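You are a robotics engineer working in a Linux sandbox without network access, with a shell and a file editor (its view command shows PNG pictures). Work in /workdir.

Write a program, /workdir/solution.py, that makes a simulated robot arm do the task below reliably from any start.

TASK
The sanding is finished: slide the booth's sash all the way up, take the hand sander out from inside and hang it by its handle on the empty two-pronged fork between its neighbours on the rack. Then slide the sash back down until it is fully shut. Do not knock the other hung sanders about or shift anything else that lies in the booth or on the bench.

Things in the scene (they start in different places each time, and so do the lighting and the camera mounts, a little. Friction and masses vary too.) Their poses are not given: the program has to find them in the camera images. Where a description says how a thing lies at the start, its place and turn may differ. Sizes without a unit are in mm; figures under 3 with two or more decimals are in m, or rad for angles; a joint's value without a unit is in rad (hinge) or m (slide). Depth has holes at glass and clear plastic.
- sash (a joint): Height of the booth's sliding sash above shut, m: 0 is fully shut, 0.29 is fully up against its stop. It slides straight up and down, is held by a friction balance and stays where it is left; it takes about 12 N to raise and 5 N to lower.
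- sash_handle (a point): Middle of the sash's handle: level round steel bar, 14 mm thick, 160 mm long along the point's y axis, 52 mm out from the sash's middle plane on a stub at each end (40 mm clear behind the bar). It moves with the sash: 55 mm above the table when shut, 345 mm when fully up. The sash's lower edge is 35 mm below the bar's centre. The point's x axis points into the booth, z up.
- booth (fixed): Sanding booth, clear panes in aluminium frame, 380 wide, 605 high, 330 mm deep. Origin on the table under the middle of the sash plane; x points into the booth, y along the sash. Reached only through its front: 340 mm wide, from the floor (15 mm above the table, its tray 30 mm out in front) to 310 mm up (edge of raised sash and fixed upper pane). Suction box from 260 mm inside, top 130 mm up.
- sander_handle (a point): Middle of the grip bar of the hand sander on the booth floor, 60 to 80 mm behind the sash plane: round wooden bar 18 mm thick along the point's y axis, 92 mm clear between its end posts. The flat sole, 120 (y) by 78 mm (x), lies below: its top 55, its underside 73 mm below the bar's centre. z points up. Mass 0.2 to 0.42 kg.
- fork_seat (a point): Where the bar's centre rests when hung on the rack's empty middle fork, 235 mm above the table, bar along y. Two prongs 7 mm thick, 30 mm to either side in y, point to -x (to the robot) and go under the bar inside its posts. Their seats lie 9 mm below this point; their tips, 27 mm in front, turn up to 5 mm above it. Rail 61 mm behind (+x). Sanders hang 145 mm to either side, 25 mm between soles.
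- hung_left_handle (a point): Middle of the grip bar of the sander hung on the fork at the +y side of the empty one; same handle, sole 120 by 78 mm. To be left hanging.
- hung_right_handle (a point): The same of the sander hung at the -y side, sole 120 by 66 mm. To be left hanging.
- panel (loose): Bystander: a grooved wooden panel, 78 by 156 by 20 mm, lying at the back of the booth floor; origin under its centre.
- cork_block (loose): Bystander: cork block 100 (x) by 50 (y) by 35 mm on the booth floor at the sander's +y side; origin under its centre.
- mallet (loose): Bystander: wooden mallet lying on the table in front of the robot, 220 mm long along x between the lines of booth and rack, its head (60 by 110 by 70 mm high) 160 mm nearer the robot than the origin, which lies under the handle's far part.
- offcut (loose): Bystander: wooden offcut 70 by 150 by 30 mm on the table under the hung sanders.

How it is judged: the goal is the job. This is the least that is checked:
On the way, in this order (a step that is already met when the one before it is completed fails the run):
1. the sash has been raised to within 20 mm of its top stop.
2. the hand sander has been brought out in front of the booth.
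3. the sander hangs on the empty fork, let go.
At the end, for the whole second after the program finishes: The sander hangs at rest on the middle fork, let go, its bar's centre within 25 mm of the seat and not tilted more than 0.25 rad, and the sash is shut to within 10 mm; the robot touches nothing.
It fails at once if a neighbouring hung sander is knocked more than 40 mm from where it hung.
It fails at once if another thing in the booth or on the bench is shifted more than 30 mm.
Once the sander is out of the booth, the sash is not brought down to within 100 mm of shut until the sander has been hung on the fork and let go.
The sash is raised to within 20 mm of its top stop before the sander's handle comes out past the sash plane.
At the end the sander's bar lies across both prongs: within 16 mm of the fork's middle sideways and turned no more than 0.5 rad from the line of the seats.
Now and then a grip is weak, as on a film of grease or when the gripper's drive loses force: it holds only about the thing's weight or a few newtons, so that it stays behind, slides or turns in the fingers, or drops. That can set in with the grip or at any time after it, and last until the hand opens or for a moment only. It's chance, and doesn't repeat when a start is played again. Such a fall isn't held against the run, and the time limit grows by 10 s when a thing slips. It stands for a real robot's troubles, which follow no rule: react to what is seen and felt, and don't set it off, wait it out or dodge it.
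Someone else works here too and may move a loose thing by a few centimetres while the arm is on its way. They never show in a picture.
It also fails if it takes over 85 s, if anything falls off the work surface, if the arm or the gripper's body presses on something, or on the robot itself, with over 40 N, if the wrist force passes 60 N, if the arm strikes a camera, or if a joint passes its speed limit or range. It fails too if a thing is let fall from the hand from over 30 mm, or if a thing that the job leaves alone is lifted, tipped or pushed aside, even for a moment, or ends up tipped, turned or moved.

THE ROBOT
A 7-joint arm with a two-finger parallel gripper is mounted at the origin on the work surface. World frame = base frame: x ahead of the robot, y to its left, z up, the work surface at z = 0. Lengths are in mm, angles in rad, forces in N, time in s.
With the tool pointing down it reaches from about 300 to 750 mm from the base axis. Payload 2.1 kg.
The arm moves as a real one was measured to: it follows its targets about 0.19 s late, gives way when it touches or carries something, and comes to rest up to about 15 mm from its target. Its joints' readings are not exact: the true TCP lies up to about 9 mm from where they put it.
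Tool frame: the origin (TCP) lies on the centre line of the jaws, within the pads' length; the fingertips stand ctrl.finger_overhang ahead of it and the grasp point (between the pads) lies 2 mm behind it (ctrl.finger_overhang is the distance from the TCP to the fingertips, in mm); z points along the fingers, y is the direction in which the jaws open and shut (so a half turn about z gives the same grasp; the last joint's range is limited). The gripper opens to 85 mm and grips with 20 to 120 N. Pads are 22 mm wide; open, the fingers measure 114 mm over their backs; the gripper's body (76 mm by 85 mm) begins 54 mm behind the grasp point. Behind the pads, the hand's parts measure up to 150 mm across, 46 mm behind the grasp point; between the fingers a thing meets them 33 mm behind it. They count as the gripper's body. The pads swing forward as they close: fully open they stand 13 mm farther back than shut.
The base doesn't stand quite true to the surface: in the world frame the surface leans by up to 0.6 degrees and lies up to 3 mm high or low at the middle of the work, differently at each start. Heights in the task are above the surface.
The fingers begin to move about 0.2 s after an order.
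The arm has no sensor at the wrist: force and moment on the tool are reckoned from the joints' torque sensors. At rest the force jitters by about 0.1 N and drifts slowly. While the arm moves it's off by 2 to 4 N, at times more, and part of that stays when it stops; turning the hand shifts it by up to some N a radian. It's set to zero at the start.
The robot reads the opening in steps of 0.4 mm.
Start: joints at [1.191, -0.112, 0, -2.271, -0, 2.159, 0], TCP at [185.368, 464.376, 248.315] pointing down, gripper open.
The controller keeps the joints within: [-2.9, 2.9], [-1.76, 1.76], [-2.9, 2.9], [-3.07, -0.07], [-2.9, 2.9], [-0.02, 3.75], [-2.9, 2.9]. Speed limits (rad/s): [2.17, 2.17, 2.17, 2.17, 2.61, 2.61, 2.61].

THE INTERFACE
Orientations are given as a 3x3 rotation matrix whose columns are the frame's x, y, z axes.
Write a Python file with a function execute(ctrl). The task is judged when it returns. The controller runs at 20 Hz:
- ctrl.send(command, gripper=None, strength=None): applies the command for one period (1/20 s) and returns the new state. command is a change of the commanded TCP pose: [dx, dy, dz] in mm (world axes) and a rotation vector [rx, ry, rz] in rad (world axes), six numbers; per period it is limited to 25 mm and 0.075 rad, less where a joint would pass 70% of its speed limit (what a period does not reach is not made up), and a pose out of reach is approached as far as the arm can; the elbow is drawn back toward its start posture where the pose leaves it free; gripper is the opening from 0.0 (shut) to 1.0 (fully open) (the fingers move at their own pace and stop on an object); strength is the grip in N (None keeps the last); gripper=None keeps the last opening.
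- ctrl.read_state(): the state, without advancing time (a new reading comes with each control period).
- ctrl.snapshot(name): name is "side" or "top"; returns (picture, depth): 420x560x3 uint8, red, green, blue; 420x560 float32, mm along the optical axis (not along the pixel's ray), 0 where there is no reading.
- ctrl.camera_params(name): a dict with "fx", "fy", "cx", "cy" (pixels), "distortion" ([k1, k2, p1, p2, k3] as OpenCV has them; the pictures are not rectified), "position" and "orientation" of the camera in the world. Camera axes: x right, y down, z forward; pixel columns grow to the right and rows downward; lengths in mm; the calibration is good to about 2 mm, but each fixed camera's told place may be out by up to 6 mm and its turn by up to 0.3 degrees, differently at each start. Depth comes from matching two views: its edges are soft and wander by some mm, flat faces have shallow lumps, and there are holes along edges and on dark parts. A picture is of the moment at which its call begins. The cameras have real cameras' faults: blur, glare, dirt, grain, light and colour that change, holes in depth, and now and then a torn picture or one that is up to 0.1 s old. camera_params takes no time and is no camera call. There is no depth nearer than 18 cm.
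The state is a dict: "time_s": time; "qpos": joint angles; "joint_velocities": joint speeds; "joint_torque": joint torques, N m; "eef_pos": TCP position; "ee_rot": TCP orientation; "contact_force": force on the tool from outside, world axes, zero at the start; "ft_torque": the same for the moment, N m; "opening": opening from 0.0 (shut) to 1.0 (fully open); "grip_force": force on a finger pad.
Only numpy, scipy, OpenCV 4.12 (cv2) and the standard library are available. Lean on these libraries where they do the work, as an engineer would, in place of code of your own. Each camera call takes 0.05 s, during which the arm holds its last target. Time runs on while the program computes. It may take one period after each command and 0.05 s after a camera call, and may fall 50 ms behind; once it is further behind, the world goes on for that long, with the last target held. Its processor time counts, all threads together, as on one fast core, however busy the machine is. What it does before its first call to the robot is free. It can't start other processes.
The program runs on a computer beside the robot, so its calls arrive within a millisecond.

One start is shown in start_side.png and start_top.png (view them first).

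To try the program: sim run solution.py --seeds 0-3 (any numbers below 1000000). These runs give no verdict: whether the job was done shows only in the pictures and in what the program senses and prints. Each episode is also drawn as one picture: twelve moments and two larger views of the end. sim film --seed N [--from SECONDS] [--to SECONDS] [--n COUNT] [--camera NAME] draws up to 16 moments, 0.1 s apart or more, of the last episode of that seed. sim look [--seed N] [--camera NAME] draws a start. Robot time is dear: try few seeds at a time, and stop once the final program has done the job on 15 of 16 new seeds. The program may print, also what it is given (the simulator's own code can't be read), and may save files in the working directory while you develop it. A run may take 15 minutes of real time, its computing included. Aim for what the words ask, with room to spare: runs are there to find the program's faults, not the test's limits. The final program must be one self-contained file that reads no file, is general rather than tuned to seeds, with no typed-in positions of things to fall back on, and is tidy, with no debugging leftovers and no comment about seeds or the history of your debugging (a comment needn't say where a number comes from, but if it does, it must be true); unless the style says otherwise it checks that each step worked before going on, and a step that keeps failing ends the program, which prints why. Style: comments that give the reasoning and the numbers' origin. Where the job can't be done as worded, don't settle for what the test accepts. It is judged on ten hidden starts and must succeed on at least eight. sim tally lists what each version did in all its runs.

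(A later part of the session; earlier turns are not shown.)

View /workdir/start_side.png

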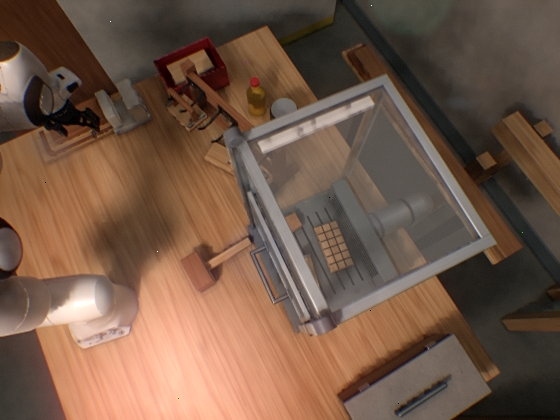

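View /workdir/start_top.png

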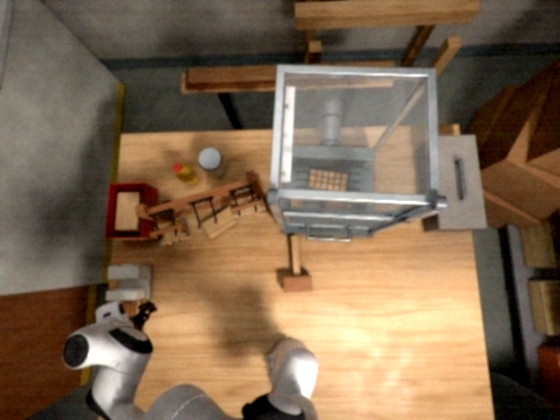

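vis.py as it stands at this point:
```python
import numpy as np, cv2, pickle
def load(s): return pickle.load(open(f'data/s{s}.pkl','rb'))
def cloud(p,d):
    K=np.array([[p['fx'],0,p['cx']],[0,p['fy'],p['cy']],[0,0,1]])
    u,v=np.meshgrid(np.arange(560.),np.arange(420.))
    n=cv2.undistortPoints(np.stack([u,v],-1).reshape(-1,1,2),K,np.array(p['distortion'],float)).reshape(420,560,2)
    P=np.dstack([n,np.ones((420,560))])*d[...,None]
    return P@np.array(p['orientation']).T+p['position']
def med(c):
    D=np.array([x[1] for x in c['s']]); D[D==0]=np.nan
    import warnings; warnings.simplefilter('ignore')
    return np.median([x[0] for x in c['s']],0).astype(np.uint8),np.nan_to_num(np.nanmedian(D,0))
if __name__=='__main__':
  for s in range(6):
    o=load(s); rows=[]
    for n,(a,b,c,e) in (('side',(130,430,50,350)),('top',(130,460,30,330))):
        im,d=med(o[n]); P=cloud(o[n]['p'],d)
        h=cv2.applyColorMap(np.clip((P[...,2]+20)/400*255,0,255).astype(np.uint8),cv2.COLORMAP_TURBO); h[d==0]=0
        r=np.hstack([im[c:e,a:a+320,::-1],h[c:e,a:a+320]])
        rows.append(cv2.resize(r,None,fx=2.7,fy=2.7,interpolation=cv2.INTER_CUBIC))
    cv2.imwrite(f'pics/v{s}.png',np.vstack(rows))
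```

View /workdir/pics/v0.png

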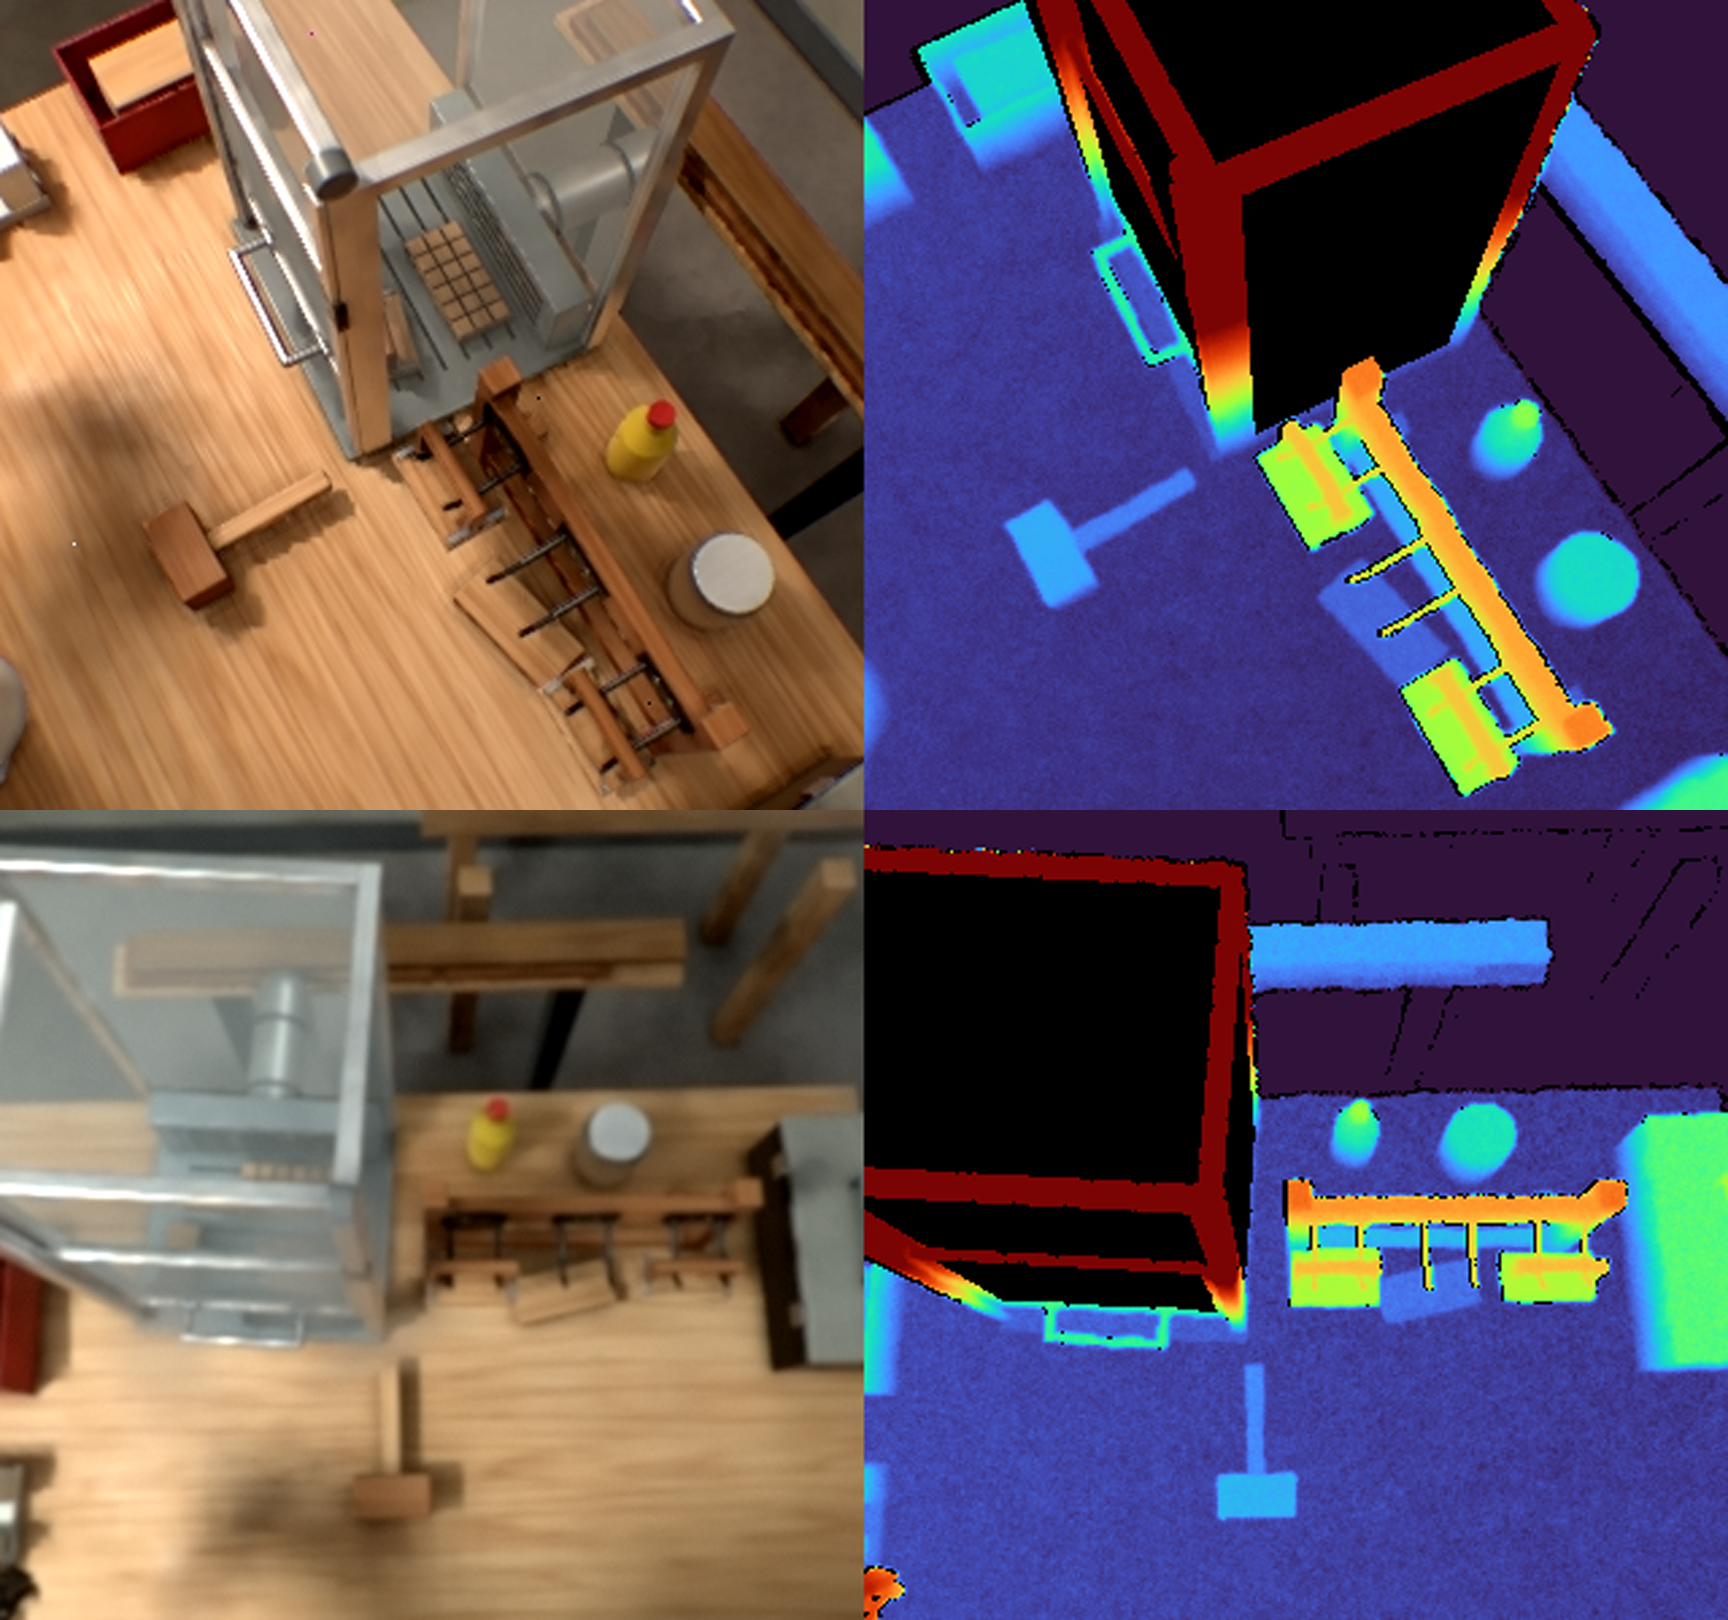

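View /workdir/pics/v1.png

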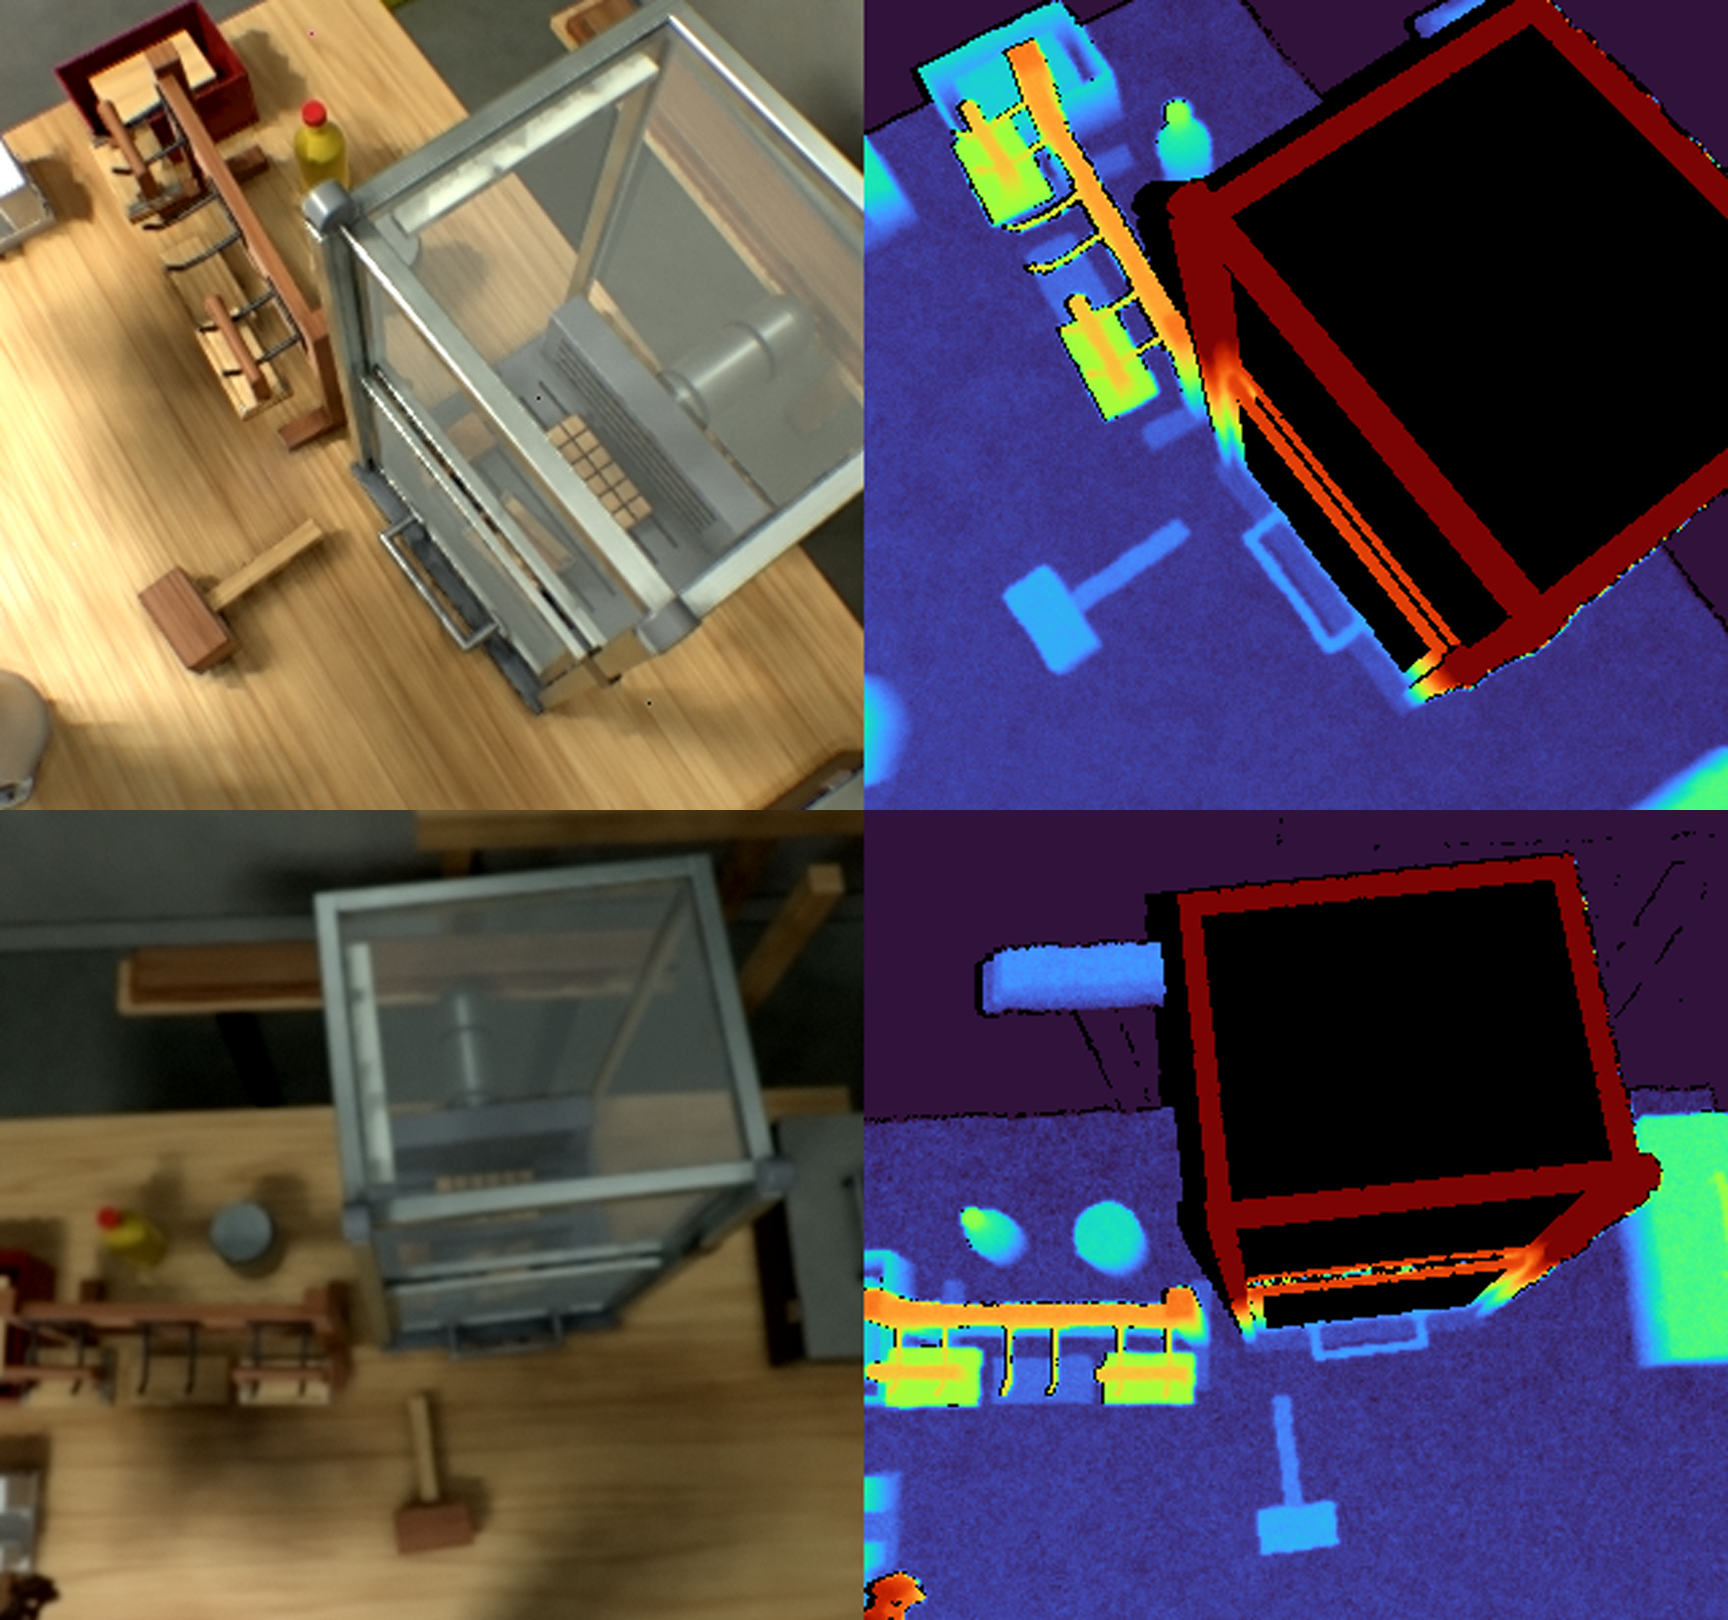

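```bash
cd /workdir; cat > plan.py <<'E'
from vis import *
tiles=[]
for s in range(6):
    o=load(s); im=np.zeros((800,1400,3),np.uint8)
    Ps=np.vstack([cloud(o[n]['p'],med(o[n])[1])[med(o[n])[1]>0] for n in ('side','top')])
    Ps=Ps[(Ps[:,2]>15)&(Ps[:,2]<700)]; Ps=Ps[np.argsort(Ps[:,2])]
    col=cv2.applyColorMap((Ps[:,2]/650*255).clip(0,255).astype(np.uint8)[:,None],cv2.COLORMAP_TURBO)[:,0]
    for x in range(200,1001,100): cv2.line(im,(0,1000-x),(1400,1000-x),(70,70,70)); cv2.putText(im,str(x),(0,1000-x),0,.7,(255,255,255),2)
    for y in range(-700,701,100): cv2.line(im,(700-y,0),(700-y,800),(70,70,70)); cv2.putText(im,str(y),(700-y,20),0,.7,(255,255,255),2)
    for p,c in zip(Ps,col): cv2.circle(im,(int(700-p[1]),int(1000-p[0])),1,c.tolist(),-1)
    tiles.append(im)
cv2.imwrite('pics/plan.png',cv2.resize(np.vstack([np.hstack(tiles[i:i+2]) for i in (0,2,4)]),None,fx=.7,fy=.7,interpolation=cv2.INTER_AREA))
t=[np.hstack([med(load(s)[n])[0][...,::-1] for n in ('side','top')]) for s in range(2,6)]
cv2.imwrite('pics/all.png',cv2.resize(np.vstack([np.hstack(t[:2]),np.hstack(t[2:])]),None,fx=.9,fy=.9))
E
python3 plan.py
```

View /workdir/pics/plan.png

View /workdir/pics/all.png

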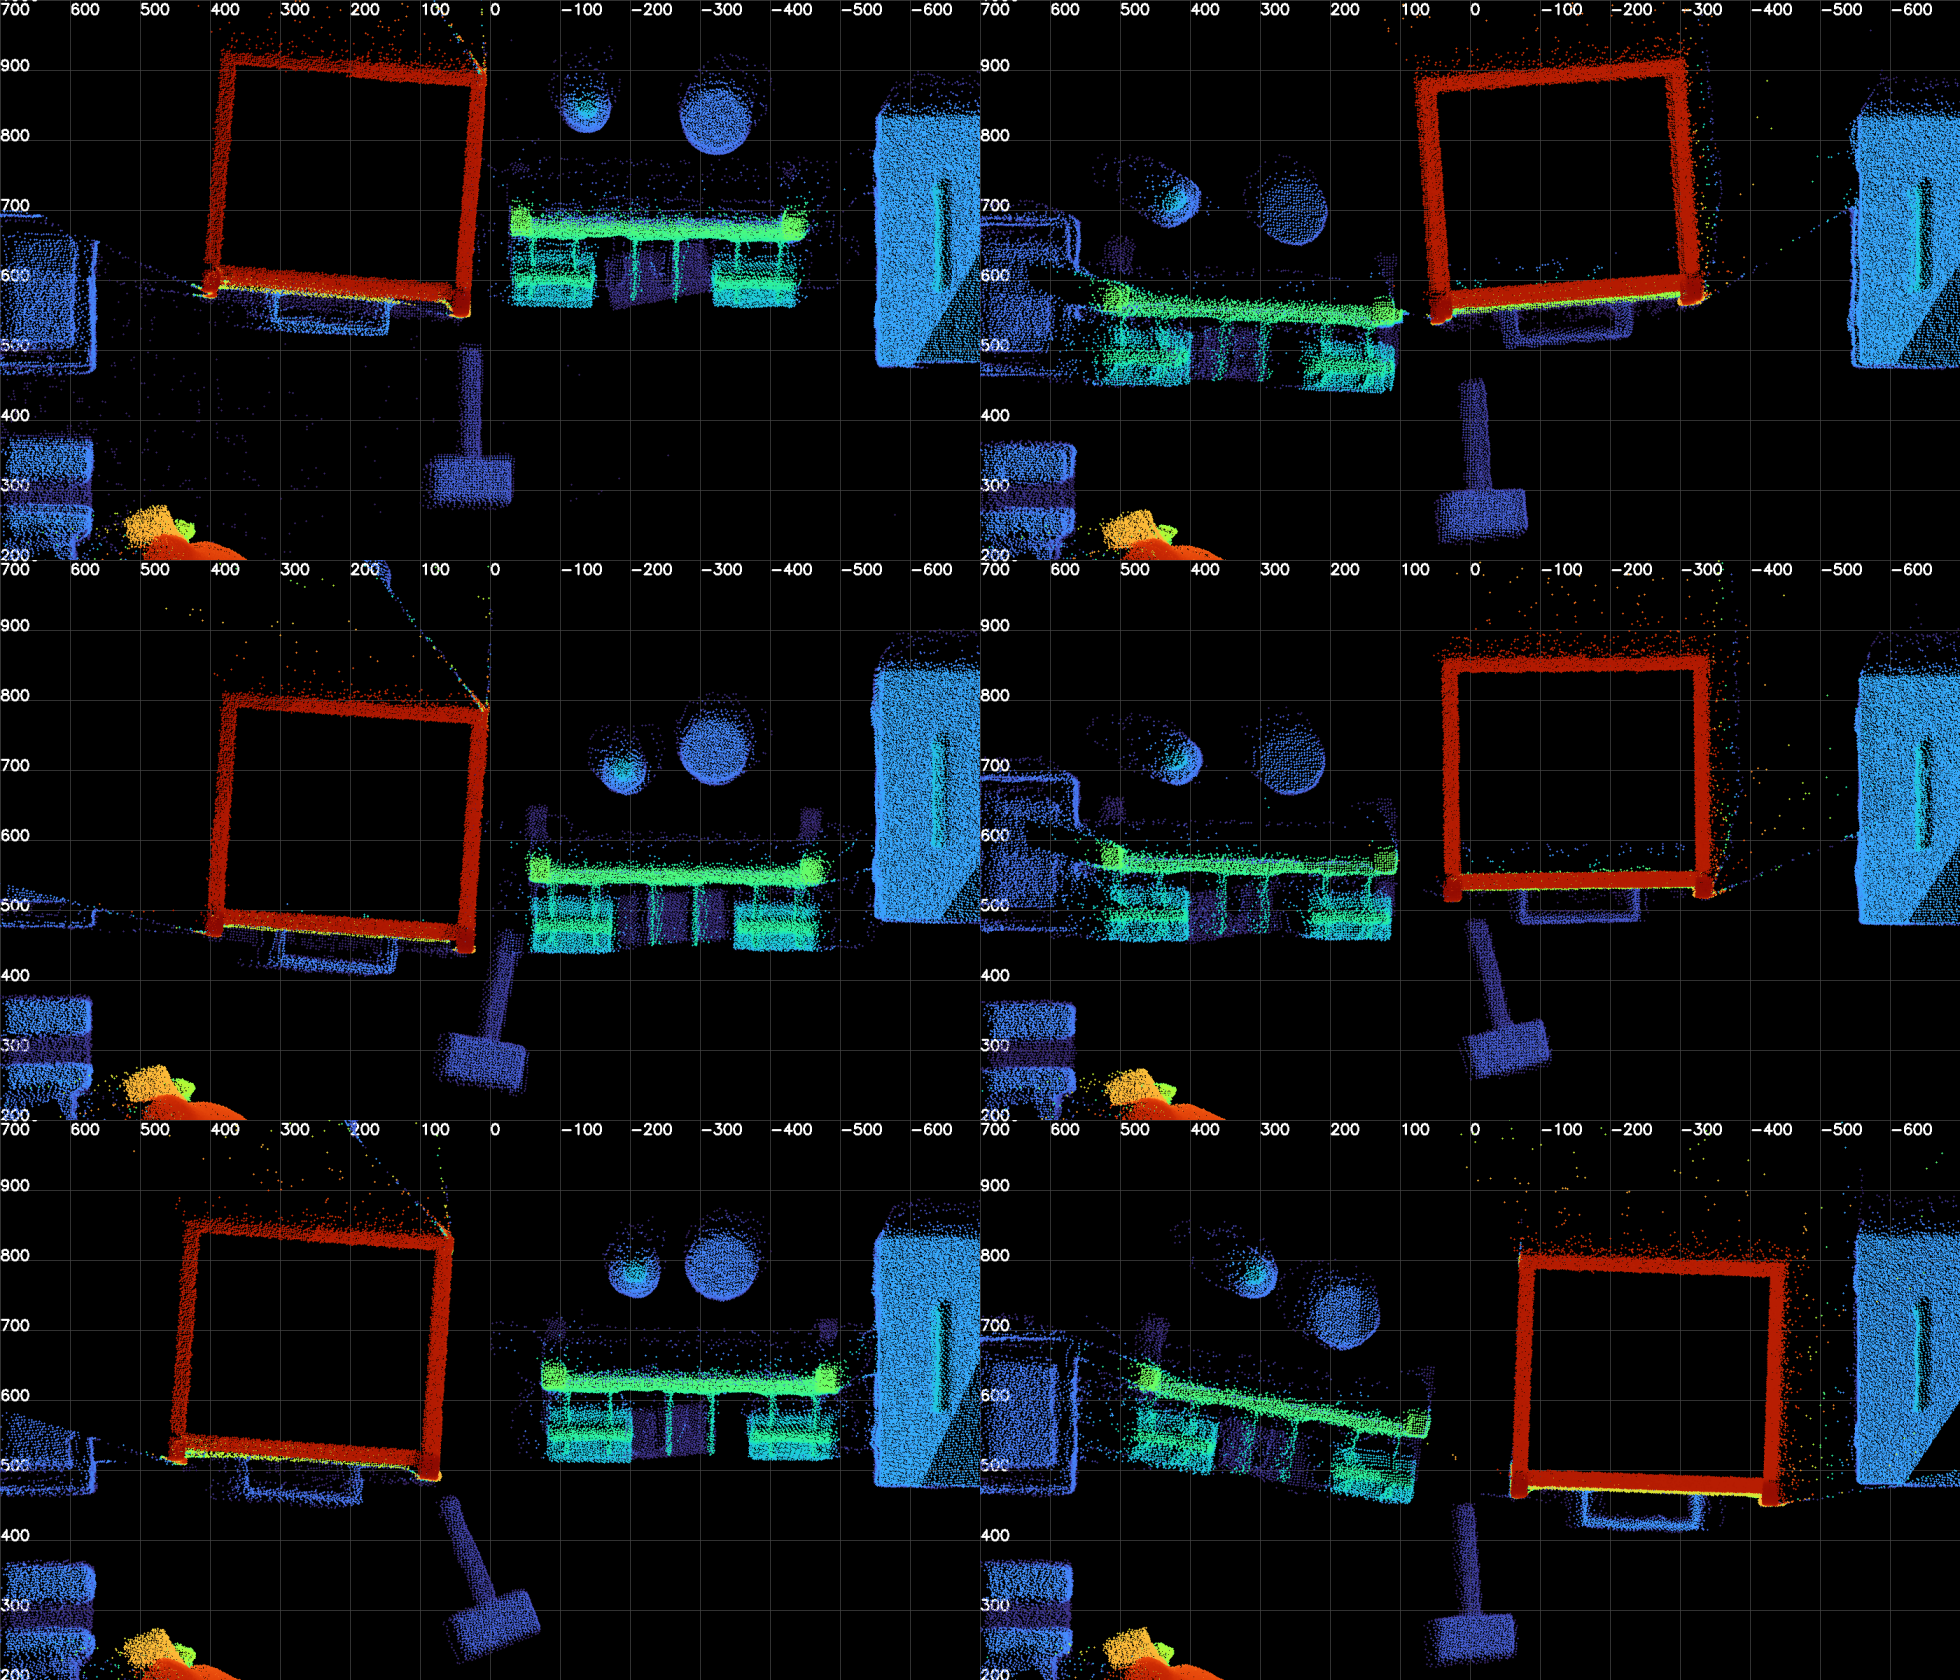

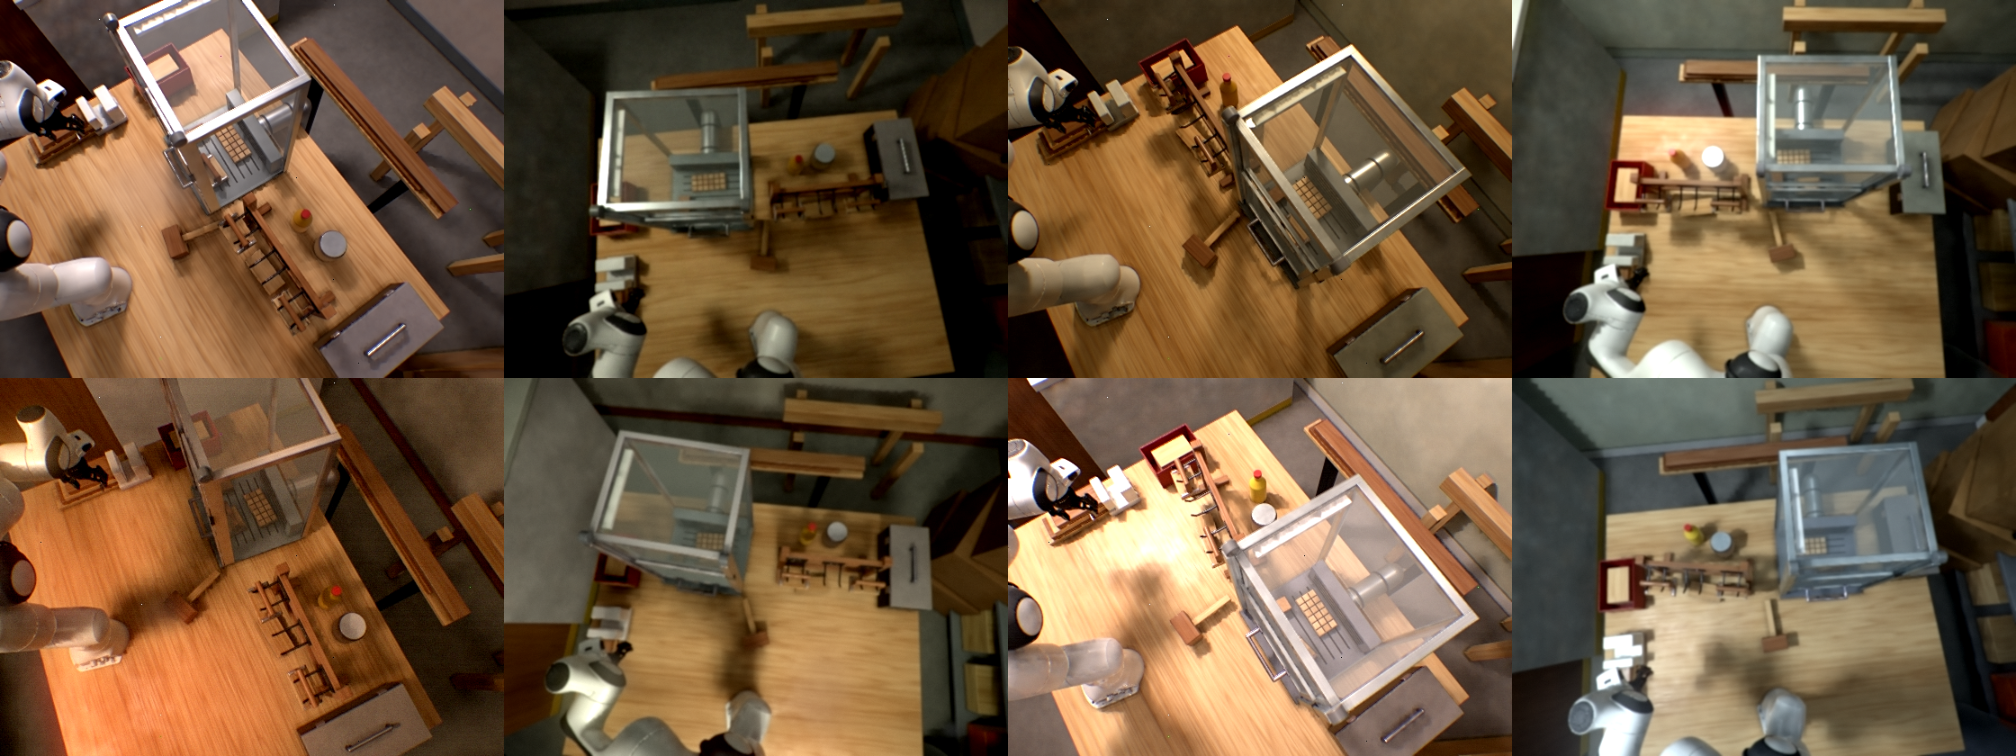

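```bash
cd /workdir; cat > kin.py <<'E'
import numpy as np
from scipy.spatial.transform import Rotation as Ro
DH=[(0,333,0),(0,0,-np.pi/2),(0,316,np.pi/2),(82.5,0,np.pi/2),(-82.5,384,-np.pi/2),(0,0,np.pi/2),(88,0,np.pi/2)]
Q0=np.array([1.191,-.112,0,-2.271,0,2.159,0]); LO=np.array([-2.9,-1.76,-2.9,-3.07,-2.9,-.02,-2.9]); HI=np.array([2.9,1.76,2.9,-.07,2.9,3.75,2.9])
def frames(q):
    T=np.eye(4);o=[]
    for (a,d,al),t in zip(DH,q):
        c,s,ca,sa=np.cos(t),np.sin(t),np.cos(al),np.sin(al)
        T=T@np.array([[c,-s,0,a],[s*ca,c*ca,-sa,-sa*d],[s*sa,c*sa,ca,ca*d],[0,0,0,1]]);o.append(T)
    return o
L=(frames(Q0)[-1][2,3]-248.315)
def fk(q):
    F=frames(q);T=F[-1];p=T[:3,3]+L*T[:3,2]
    J=np.array([np.r_[np.cross(f[:3,2],p-f[:3,3])/1000,f[:3,2]] for f in F]).T
    return p,T[:3,:3],J
def tool(yaw,pitch):
    return Ro.from_euler('ZY',[yaw,-pitch]).as_matrix()@np.array([[0,-1,0],[-1,0,0],[0,0,-1.]])
def go(q,p1,R1,n=40,k=.05):
    p0,R0,_=fk(q);rv=Ro.from_matrix(R1@R0.T).as_rotvec();m=9;sm=9
    for i in range(1,n+1):
        p=p0+(p1-p0)*i/n;R=Ro.from_rotvec(rv*i/n).as_matrix()@R0
        for j in range(3):
            pc,Rc,J=fk(q);e=np.r_[(p-pc)/1000,Ro.from_matrix(R@Rc.T).as_rotvec()]
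            Ji=J.T@np.linalg.inv(J@J.T+1e-4*np.eye(6))
            q=np.clip(q+Ji@e+(np.eye(7)-Ji@J)@(Q0-q)*k*(j==0),LO,HI)
        m=min(m,(q-LO).min(),(HI-q).min())
    return q,m,np.linalg.norm(fk(q)[0]-p1)
if __name__=='__main__':
  print(L,fk(Q0)[:2]); np.set_printoptions(precision=2,suppress=True,linewidth=200)
  for th in (35,45,55):
   t=np.radians(th)
   for bx,by in ((460,140),(460,-140),(460,260),(460,-260),(590,140),(590,-140),(590,-260)):
    q=Q0.copy();print(th,bx,by)
    for nm,p in (('pre',(bx-130,by,230)),('low',(bx-52,by,55)),('up',(bx-52,by,345)),('front',(bx-90,by,150)),('sander',(bx+70,by,88)),('out',(bx-110,by,130)),('prer',(bx-100,-np.sign(by)*270,260)),('rack',(bx,-np.sign(by)*270,235))):
        q,m,e=go(q,np.array(p,float),tool(0,t))
        if m<.2 or e>1 or nm in('low','sander'): print('   ',nm,q,round(m,2),round(e,1),frames(q)[3][:3,3].round(),frames(q)[4][:3,3].round())
E
python3 kin.py
```

```text
263.49164540820067 (array([185.33084433, 464.2828657 , 248.315     ]), array([[ 3.70731318e-01,  9.28740163e-01,  8.42160758e-17],
       [ 9.28740163e-01, -3.70731318e-01, -1.32842698e-16],
       [-1.05251089e-16,  1.21697384e-16, -1.00000000e+00]]))
35 460 140
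    pre [ 0.17 -1.01  0.65 -3.07  0.44  2.75  1.89] 0.0 68.3 [-238.   10.  556.] [112. 136. 431.]
    low [-1.62 -0.49  2.13 -2.95 -0.08  3.73  2.32] 0.0 0.0 [ 79. 184. 591.] [204.  80. 234.]
    up [-0.11 -0.89  0.54 -2.81  0.37  2.57  1.7 ] 0.04 0.0 [-194.   64.  588.] [185. 129. 511.]
    front [-0.17 -0.39  0.95 -3.07  0.64  3.33  1.72] 0.0 13.1 [-64.  79. 643.] [152. 132. 320.]
    sander [-1.98 -0.41  2.27 -2.64 -0.2   3.49  2.21] 0.01 0.0 [127. 135. 602.] [321.  88. 263.]
    out [-0.16 -0.29  1.04 -3.07  0.81  3.45  1.65] 0.0 28.3 [-39.  78. 648.] [136. 146. 303.]
    prer [-0.33 -0.56 -0.44 -2.81  0.45  2.71  0.44] 0.0 0.0 [-110.    1.  641.] [ 178. -190.  454.]
35 460 -140
    pre [-0.27 -0.98 -0.39 -3.07  0.    2.77  0.98] 0.0 79.9 [-221.   30.  572.] [ 124. -110.  447.]
    low [ 1.48 -0.66 -1.93 -2.93  0.4   3.75  0.48] 0.0 4.6 [  58. -222.  566.] [223. -62. 248.]
    up [-0.29 -0.79 -0.11 -2.81  0.27  2.58  0.99] 0.02 0.0 [-161.   38.  614.] [197. -92. 519.]
    front [ 0.36 -0.5  -0.77 -3.07  0.54  3.33  0.57] 0.0 20.7 [-73. -89. 638.] [188. -72. 346.]
    sander [ 1.84 -0.54 -2.02 -2.58  0.71  3.54  0.43] 0.01 0.0 [ 123. -165.  586.] [349. -60. 283.]
    out [ 0.5  -0.55 -0.94 -3.07  0.64  3.42  0.41] 0.0 45.1 [ -77. -118.  628.] [188. -73. 341.]
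    prer [-0.16 -0.86  1.07 -2.79  0.62  2.67  1.95] 0.0 0.0 [-201.  105.  568.] [142. 237. 429.]
35 460 260
    pre [ 0.08 -0.76  0.9  -2.92  0.26  2.79  2.28] 0.13 0.0 [-184.   51.  598.] [124. 203. 408.]
    low [-1.38 -0.52  2.27 -2.75  0.4   3.46  2.19] 0.14 0.0 [ 23. 211. 581.] [198. 209. 230.]
    sander [-1.75 -0.52  2.43 -2.43  0.68  3.31  1.7 ] 0.21 0.0 [ 90. 198. 577.] [307. 249. 254.]
    prer [-0.36 -0.55 -0.4  -2.8   0.49  2.7   0.41] 0.0 0.0 [-105.    6.  642.] [ 180. -189.  456.]
35 460 -260
    pre [-0.17 -0.69 -0.74 -2.93  0.03  2.8   0.66] 0.0 0.0 [-162.  -29.  615.] [ 135. -190.  415.]
    low [ 1.23 -0.67 -1.92 -2.74  0.48  3.47  0.16] 0.14 0.0 [  -1. -232.  563.] [ 245. -173.  263.]
    sander [ 1.71 -0.54 -2.15 -2.44  0.59  3.31  0.33] 0.21 0.0 [  96. -189.  582.] [ 356. -177.  288.]
    out [ 0.46 -0.5  -1.26 -2.91  0.5   3.18  0.21] 0.16 0.0 [ -79. -127.  623.] [ 184. -174.  335.]
    prer [-0.16 -0.87  1.08 -2.79  0.64  2.66  1.94] 0.0 0.0 [-202.  107.  567.] [142. 238. 429.]
35 590 140
    pre [-0.25 -0.44  0.68 -2.85  0.17  3.06  1.86] 0.16 0.0 [-61.  69. 646.] [240. 115. 397.]
    low [-2.1  -0.53  2.39 -2.59 -0.23  3.57  2.27] 0.18 0.0 [155. 153. 576.] [332.  83. 232.]
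    sander [-2.53 -0.53  2.79 -2.22  0.2   3.31  1.73] 0.11 0.0 [201. 107. 567.] [438. 126. 254.]
    out [-1.38 -0.23  1.82 -2.81  0.23  3.42  1.85] 0.11 0.0 [ 61. 106. 636.] [260. 116. 297.]
    prer [ 0.32 -0.28 -0.87 -2.53  0.4   2.85  0.64] 0.18 0.0 [-13. -71. 652.] [ 296. -199.  446.]
35 590 -140
    pre [ 0.1  -0.4  -0.4  -2.84  0.37  3.05  0.89] 0.0 0.0 [-49. -37. 654.] [253. -85. 407.]
    low [ 1.91 -0.69 -2.09 -2.52  0.71  3.64  0.35] 0.11 0.0 [ 145. -195.  551.] [362. -57. 254.]
    up [ 0.07 -0.37 -0.35 -2.5   0.11  2.74  1.19] 0.13 0.0 [-38. -31. 656.] [ 320. -107.  514.]
    sander [ 2.55 -0.54 -2.66 -2.16  0.73  3.29  0.57] 0.24 0.0 [207. -93. 567.] [470. -66. 277.]
    prer [ 0.95  0.18 -0.19 -1.96  2.49  3.75 -0.35] 0.0 11.2 [ 93. 102. 629.] [363. 353. 493.]
    rack [ 0.45  0.45  0.24 -1.63  2.39  3.75 -0.43] 0.0 24.2 [180. 108. 583.] [468. 350. 473.]
35 590 -260
    pre [ 0.29 -0.31 -0.85 -2.64  0.46  2.93  0.55] 0.0 0.0 [-26. -73. 650.] [ 271. -185.  420.]
    low [ 1.78 -0.65 -2.22 -2.39  0.59  3.38  0.28] 0.37 0.0 [ 113. -212.  554.] [ 367. -175.  257.]
    sander [ 0.13  0.63 -0.52 -1.92  1.53  2.72 -0.03] 0.66 0.0 [247. -10. 547.] [ 511. -172.  305.]
45 460 140
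    pre [ 0.22 -1.19  1.01 -3.07  0.86  2.8   1.82] 0.0 137.5 [-286.    8.  491.] [ 57. 179. 406.]
    low [ 0.99  0.46 -0.29 -2.97  0.48  3.75  1.91] 0.0 91.4 [136. 163. 582.] [151. 110. 193.]
    up [ 0.91 -0.42 -0.11 -2.5   2.15  3.75 -0.1 ] 0.0 28.4 [-27. -49. 655.] [227. 228. 539.]
    front [ 0.92 -0.02 -0.03 -3.07  0.97  3.75  1.47] 0.0 32.7 [ 47.  59. 651.] [121. 151. 276.]
    sander [ 0.72  0.42 -0.26 -2.66  0.41  3.75  1.67] 0.0 19.7 [167. 117. 588.] [281. 131. 213.]
    out [ 1.27  0.06 -0.32 -3.07  0.9   3.75  1.63] 0.0 39.6 [ 54.  85. 644.] [111. 152. 261.]
    prer [ 0.7  -1.11 -1.13 -2.48  2.07  3.75 -1.4 ] 0.0 19.9 [-157. -229.  504.] [ 235. -255.  509.]
    rack [ 1.05 -1.02 -1.32 -2.35  1.81  3.75 -1.11] 0.0 1.3 [ -60. -264.  516.] [ 330. -231.  477.]
45 460 -140
    pre [-0.6  -1.67  0.06 -3.07  0.7   2.38  0.62] 0.0 252.7 [-263.  186.  384.] [ 42. -14. 530.]
    low [ 2.9  -0.1   2.61 -2.73  2.9   2.75  2.9 ] 0.0 194.4 [ 90. -65. 640.] [ 222. -216.  302.]
    up [ 2.65  0.24  2.9  -1.99  2.9   3.75  2.9 ] 0.0 265.6 [ -7. -19. 659.] [ 288. -279.  667.]
    front [ 2.9   0.47  2.01 -2.77  2.9   3.45  2.9 ] 0.0 276.8 [-127.  -45.  630.] [  51. -290.  381.]
    sander [-1.41  0.76  1.12 -2.67  0.33  3.75  0.55] 0.0 15.2 [ 111. -228.  538.] [311. -65. 242.]
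    out [-1.13  0.06  0.18 -3.07 -0.91  3.75  1.52] 0.0 41.0 [ 56. -84. 644.] [ 110. -153.  261.]
    prer [-0.11 -0.88  1.13 -2.89  0.49  2.89  2.15] 0.0 0.0 [-211.   98.  562.] [122. 222. 394.]
    rack [-0.64 -0.65  1.46 -2.68  0.71  3.11  1.83] 0.18 0.0 [-97. 176. 590.] [214. 247. 361.]
45 460 260
    pre [-0.01 -0.9   1.18 -2.99  0.52  2.92  2.23] 0.05 0.0 [-227.   79.  554.] [ 95. 206. 367.]
    low [-1.27 -0.72  2.26 -2.78  0.42  3.63  2.39] 0.08 0.0 [-14. 256. 536.] [179. 196. 199.]
    up [-0.25 -0.95  1.   -2.71  0.6   2.7   1.87] 0.14 0.0 [-206.  124.  554.] [162. 234. 472.]
    front [-0.58 -0.62  1.74 -2.88  0.85  3.33  1.99] 0.18 0.0 [-118.  174.  583.] [127. 224. 280.]
    sander [-1.61 -0.67  2.27 -2.52  0.27  3.54  2.21] 0.2 0.0 [ 73. 235. 548.] [294. 207. 224.]
    out [-0.59 -0.63  1.83 -2.92  0.8   3.37  2.13] 0.15 0.0 [-123.  179.  577.] [111. 214. 263.]
    prer [-0.23 -0.61 -0.55 -2.86  0.77  2.83  0.1 ] 0.0 0.0 [-131.  -14.  632.] [ 167. -182.  440.]
45 460 -260
    pre [-0.06 -0.81 -0.98 -3.01 -0.01  2.96  0.56] 0.0 0.0 [-202.  -57.  583.] [ 111. -185.  383.]
    low [ 1.08 -0.95 -1.94 -2.79  0.29  3.62  0.05] 0.06 0.0 [ -62. -278.  492.] [ 218. -172.  238.]
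    up [-0.13 -0.67 -0.54 -2.73  0.36  2.75  0.59] 0.15 0.0 [-147.  -23.  624.] [ 187. -187.  496.]
    front [ 0.56 -0.72 -1.39 -2.93  0.5   3.32  0.08] 0.14 0.0 [-126. -173.  580.] [ 179. -172.  331.]
    sander [ 1.46 -0.85 -1.95 -2.5   0.48  3.55  0.17] 0.15 0.0 [  48. -265.  517.] [ 333. -173.  264.]
    out [ 0.54 -0.76 -1.5  -2.97  0.35  3.35  0.11] 0.1 0.0 [-140. -180.  567.] [ 157. -173.  309.]
    prer [ 0.98 -0.07  0.21 -2.5   1.96  3.75  0.53] 0.0 45.5 [ 18.  58. 654.] [139. 346. 417.]
    rack [ 1.06  0.11 -0.11 -2.35  1.8   3.75  0.52] 0.0 4.5 [ 65.  98. 638.] [243. 346. 391.]
45 590 140
    pre [-0.35 -0.39  0.97 -2.9   0.72  3.36  1.5 ] 0.07 0.0 [-49.  90. 643.] [212. 146. 354.]
    low [ 0.57  0.53 -0.13 -2.6   0.41  3.75  1.65] 0.0 39.6 [200. 117. 563.] [287. 133. 181.]
    up [ 0.97 -0.09 -0.43 -2.11  2.3   3.7  -0.43] 0.01 0.0 [ 54.  19. 654.] [378. 220. 557.]
    front [ 0.83  0.17 -0.29 -2.77  0.66  3.72  1.44] 0.03 0.0 [105.  81. 632.] [252. 152. 275.]
    sander [ 0.44  0.58 -0.08 -2.25  0.5   3.62  1.41] 0.03 0.0 [222.  97. 552.] [412. 154. 213.]
    out [ 0.72  0.21 -0.15 -2.82  0.62  3.75  1.51] 0.0 16.6 [117.  86. 626.] [231. 146. 254.]
    prer [ 0.63 -0.51 -1.23 -2.64  0.14  3.1   0.72] 0.0 0.0 [ -58. -139.  623.] [ 262. -204.  405.]
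45 590 -140
    pre [ 0.54 -0.5  -0.82 -2.92  0.53  3.36  0.65] 0.0 0.0 [ -58. -105.  637.] [236. -70. 379.]
    low [ 1.79 -0.89 -2.09 -2.61  0.33  3.75  0.47] 0.0 33.5 [ 129. -250.  500.] [322. -61. 215.]
    up [ 0.08 -0.39 -0.32 -2.61  0.45  2.99  0.89] 0.01 0.0 [-45. -29. 655.] [303. -85. 483.]
    front [ 1.38 -0.59 -1.66 -2.8   0.46  3.67  0.55] 0.08 0.0 [  47. -195.  591.] [281. -65. 304.]
    sander [ 2.05 -0.89 -2.09 -2.2   0.73  3.69  0.2 ] 0.04 0.0 [ 189. -208.  499.] [461. -54. 262.]
    out [ 1.39 -0.7  -1.71 -2.84  0.47  3.75  0.45] 0.0 3.0 [  42. -224.  567.] [266. -61. 289.]
    prer [ 1.2   0.13 -0.32 -2.21  1.97  3.73  0.27] 0.0 0.0 [ 68. 102. 636.] [287. 355. 430.]
    rack [ 0.74  0.36 -0.   -1.92  1.97  3.68  0.11] 0.02 0.0 [139. 126. 600.] [397. 357. 414.]
45 590 -260
    pre [ 0.59 -0.52 -1.16 -2.72  0.52  3.17  0.37] 0.0 0.0 [ -64. -134.  624.] [ 251. -178.  394.]
    low [ 1.53 -0.96 -2.03 -2.45  0.44  3.61  0.13] 0.14 0.0 [  62. -282.  485.] [ 344. -173.  233.]
    up [ 0.35 -0.34 -0.82 -2.44  0.47  2.88  0.64] 0.15 0.0 [-27. -74. 650.] [ 315. -189.  494.]
    sander [ 1.94 -0.84 -2.21 -2.09  0.64  3.42  0.19] 0.29 0.0 [ 159. -225.  508.] [ 462. -174.  263.]
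    prer [ 1.2   0.13 -0.32 -2.21  1.97  3.73  0.27] 0.01 0.0 [ 68. 102. 636.] [287. 355. 430.]
    rack [ 0.74  0.36 -0.   -1.92  1.97  3.68  0.11] 0.02 0.0 [139. 126. 600.] [397. 357. 414.]
55 460 140
    pre [ 1.08 -1.72 -1.28 -3.07 -2.18  1.72  2.9 ] 0.0 189.5 [ -81. -316.  310.] [187. -42. 396.]
    low [ 1.52 -1.62 -2.2  -2.98 -2.9   1.76  2.9 ] 0.0 61.8 [  50. -316.  268.] [184.  48. 205.]
    up [ 1.57 -1.51 -0.87 -2.94 -1.82  1.66  2.9 ] 0.0 0.0 [  63. -312.  406.] [185.  53. 486.]
    front [ 1.36 -1.67 -1.94 -3.07 -2.87  1.62  2.9 ] 0.0 82.8 [  11. -321.  272.] [190.  29. 271.]
    sander [ 1.7  -1.76 -1.91 -2.68 -2.9   1.79  2.9 ] 0.0 5.8 [ 116. -293.  246.] [304.  52. 224.]
    out [ 1.31 -1.58 -2.06 -3.07 -2.9   1.68  2.9 ] 0.0 109.8 [ -13. -324.  292.] [180.  15. 242.]
    prer [ 0.22 -1.17 -1.49 -2.87 -1.16  2.88  1.32] 0.0 0.0 [-263. -144.  462.] [  95. -249.  341.]
    rack [ 0.71 -0.77 -1.4  -2.78  0.24  3.35  0.4 ] 0.16 0.0 [-107. -199.  569.] [ 224. -189.  358.]
55 460 -140
    pre [-0.59 -1.76  0.25 -3.07  1.07  2.33  0.5 ] 0.0 292.4 [-260.  197.  352.] [ 48.  26. 527.]
    low [ 2.9  -1.76 -2.9  -3.07 -2.9   2.34  0.15] 0.0 789.9 [291. -51. 195.] [-81.  67. 161.]
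    up [ 2.9  -1.76  0.63 -2.83 -0.31 -0.02 -2.41] 0.0 217.1 [ 302. -125.  339.] [ -21. -164.  558.]
    front [ 2.87  1.31 -2.2  -3.07  2.27  2.53  0.01] 0.0 351.4 [-263.  143.  463.] [127. 126. 426.]
    sander [ 1.08  0.76 -1.26 -2.59  2.59  2.21 -0.63] 0.0 0.0 [180. 172. 545.] [344. -69. 282.]
    out [ 1.69  0.81 -1.9  -3.07  2.41  2.05 -0.62] 0.0 48.8 [ 52. 219. 570.] [191. -65. 336.]
    prer [ 2.8   0.42 -1.58 -2.6   1.96  3.68  0.76] 0.0 0.0 [-92. 120. 623.] [109. 334. 361.]
    rack [ 1.84  0.23 -0.84 -2.54  1.41  3.75  1.07] 0.0 7.5 [ 27. 137. 628.] [200. 312. 323.]
55 460 260
    pre [-0.08 -1.04  1.48 -3.01  0.84  3.03  2.18] 0.0 0.0 [-261.  104.  500.] [ 73. 210. 322.]
    low [-1.16 -0.95  2.29 -2.77  0.55  3.73  2.53] 0.02 0.0 [-60. 290. 472.] [163. 188. 165.]
    up [-0.27 -1.04  1.16 -2.79  0.78  2.89  1.83] 0.03 0.0 [-225.  142.  522.] [143. 237. 426.]
    front [-0.71 -0.71  1.99 -2.89  0.95  3.53  2.08] 0.18 0.0 [-127.  207.  551.] [110. 217. 238.]
    sander [-1.5  -0.89  2.22 -2.54  0.32  3.71  2.38] 0.04 0.0 [ 46. 280. 494.] [279. 196. 189.]
    out [-0.64 -0.8   2.01 -2.94  0.81  3.49  2.33] 0.04 0.0 [-158.  210.  527.] [ 98. 199. 229.]
    prer [-0.13 -0.65 -0.66 -2.86  1.21  2.85 -0.36] 0.0 0.0 [-146.  -32.  623.] [ 162. -188.  437.]
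55 460 -260
    pre [ 0.   -0.86 -0.94 -3.01  0.81  3.03 -0.18] 0.0 0.0 [-209.  -67.  575.] [ 123. -173.  394.]
    low [ 0.93 -1.24 -1.99 -2.8   0.17  3.67 -0.15] 0.06 0.0 [-124. -294.  404.] [ 199. -173.  217.]
    up [ 0.04 -0.79 -0.73 -2.82  0.46  2.95  0.42] 0.08 0.0 [-179.  -63.  599.] [ 171. -180.  466.]
    front [ 0.57 -1.   -1.58 -2.97  0.34  3.45 -0.04] 0.1 0.0 [-180. -213.  503.] [ 156. -172.  304.]
    sander [ 1.33 -1.15 -1.93 -2.55  0.26  3.7   0.08] 0.05 0.0 [   3. -310.  436.] [ 310. -172.  234.]
    out [ 0.53 -1.   -1.7  -3.    0.16  3.44  0.  ] 0.05 0.0 [-194. -208.  494.] [ 134. -172.  281.]
    prer [ 0.57 -0.03  0.71 -2.64  1.7   3.75  0.91] 0.0 79.3 [ 14.  74. 651.] [ 94. 325. 360.]
    rack [ 1.3   0.16 -0.3  -2.53  1.39  3.75  1.02] 0.0 37.9 [ 57. 117. 633.] [199. 316. 326.]
55 590 140
    pre [ 0.56 -0.07  0.14 -2.91  0.9   3.75  1.29] 0.0 35.8 [ 43.  41. 654.] [194. 165. 313.]
    low [ 1.01  0.73 -0.53 -2.66  0.29  3.75  2.04] 0.0 100.3 [176. 201. 521.] [261. 100. 151.]
    up [ 0.95 -0.17 -0.3  -2.45  1.54  3.69  0.4 ] 0.0 0.0 [ 34.   6. 658.] [302. 221. 468.]
    front [ 1.01  0.31 -0.46 -2.84  0.49  3.75  1.7 ] 0.0 71.5 [119. 121. 612.] [226. 128. 234.]
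    sander [ 0.57  0.69 -0.24 -2.29  0.33  3.75  1.68] 0.0 35.3 [231. 125. 527.] [392. 131. 168.]
    out [ 1.19  0.4  -0.6  -2.89  0.44  3.75  1.86] 0.0 85.1 [112. 154. 598.] [204. 115. 218.]
    prer [-0.32  0.16 -0.65 -2.43 -1.43  3.75  2.33] 0.0 60.3 [ 94. -84. 634.] [ 231. -331.  362.]
    rack [-0.65  0.35 -0.14 -2.19 -1.3   3.75  2.33] 0.0 17.9 [ 141. -121.  602.] [ 337. -330.  334.]
55 590 -140
    pre [ 0.9  -0.75 -1.23 -2.98  0.47  3.69  0.47] 0.0 0.0 [ -61. -202.  582.] [221. -62. 348.]
    low [ 1.66 -1.13 -2.1  -2.67  0.08  3.75  0.38] 0.0 85.6 [  98. -296.  430.] [293. -57. 187.]
    up [ 0.54 -0.49 -0.7  -2.69  0.67  3.3   0.6 ] 0.0 0.0 [-51. -93. 642.] [294. -67. 456.]
    front [ 1.41 -0.81 -1.81 -2.86  0.17  3.75  0.55] 0.0 47.7 [  40. -253.  535.] [254. -64. 266.]
    sander [ 1.95 -1.06 -2.09 -2.29  0.29  3.75  0.41] 0.0 32.3 [ 176. -247.  453.] [422. -59. 211.]
    out [ 1.39 -0.88 -1.88 -2.9   0.12  3.75  0.5 ] 0.0 63.5 [  31. -269.  515.] [234. -62. 250.]
    prer [ 2.9  -0.25 -2.05 -2.43  1.38  3.75  0.8 ] 0.0 54.7 [130.  44. 630.] [275. 295. 365.]
    rack [ 2.9  -0.49 -2.23 -2.19  1.2   3.75  0.7 ] 0.0 69.1 [205.  17. 587.] [390. 265. 345.]
55 590 -260
    pre [ 0.75 -0.8  -1.36 -2.79  0.46  3.39  0.22] 0.0 0.0 [-104. -206.  564.] [ 233. -174.  366.]
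    low [ 1.38 -1.24 -2.   -2.49  0.2   3.73  0.05] 0.02 0.0 [  16. -318.  404.] [ 320. -172.  203.]
    up [ 0.65 -0.52 -1.07 -2.53  0.57  3.13  0.44] 0.03 0.0 [ -54. -132.  627.] [ 301. -180.  466.]
    front [ 1.14 -0.97 -1.75 -2.68  0.32  3.61  0.16] 0.14 0.0 [ -39. -278.  499.] [ 276. -173.  289.]
    sander [ 1.72 -1.15 -2.   -2.15  0.4   3.63  0.09] 0.1 0.0 [ 120. -288.  430.] [ 440. -172.  233.]
    out [ 1.1  -1.03 -1.79 -2.71  0.28  3.63  0.11] 0.08 0.0 [ -55. -286.  480.] [ 259. -173.  273.]
    prer [ 1.44  0.16 -0.51 -2.43  1.46  3.75  0.87] 0.0 17.1 [ 55. 115. 634.] [235. 327. 356.]
    rack [ 1.08  0.36 -0.33 -2.21  1.3   3.69  0.91] 0.0 0.0 [110. 150. 601.] [334. 324. 329.]
```

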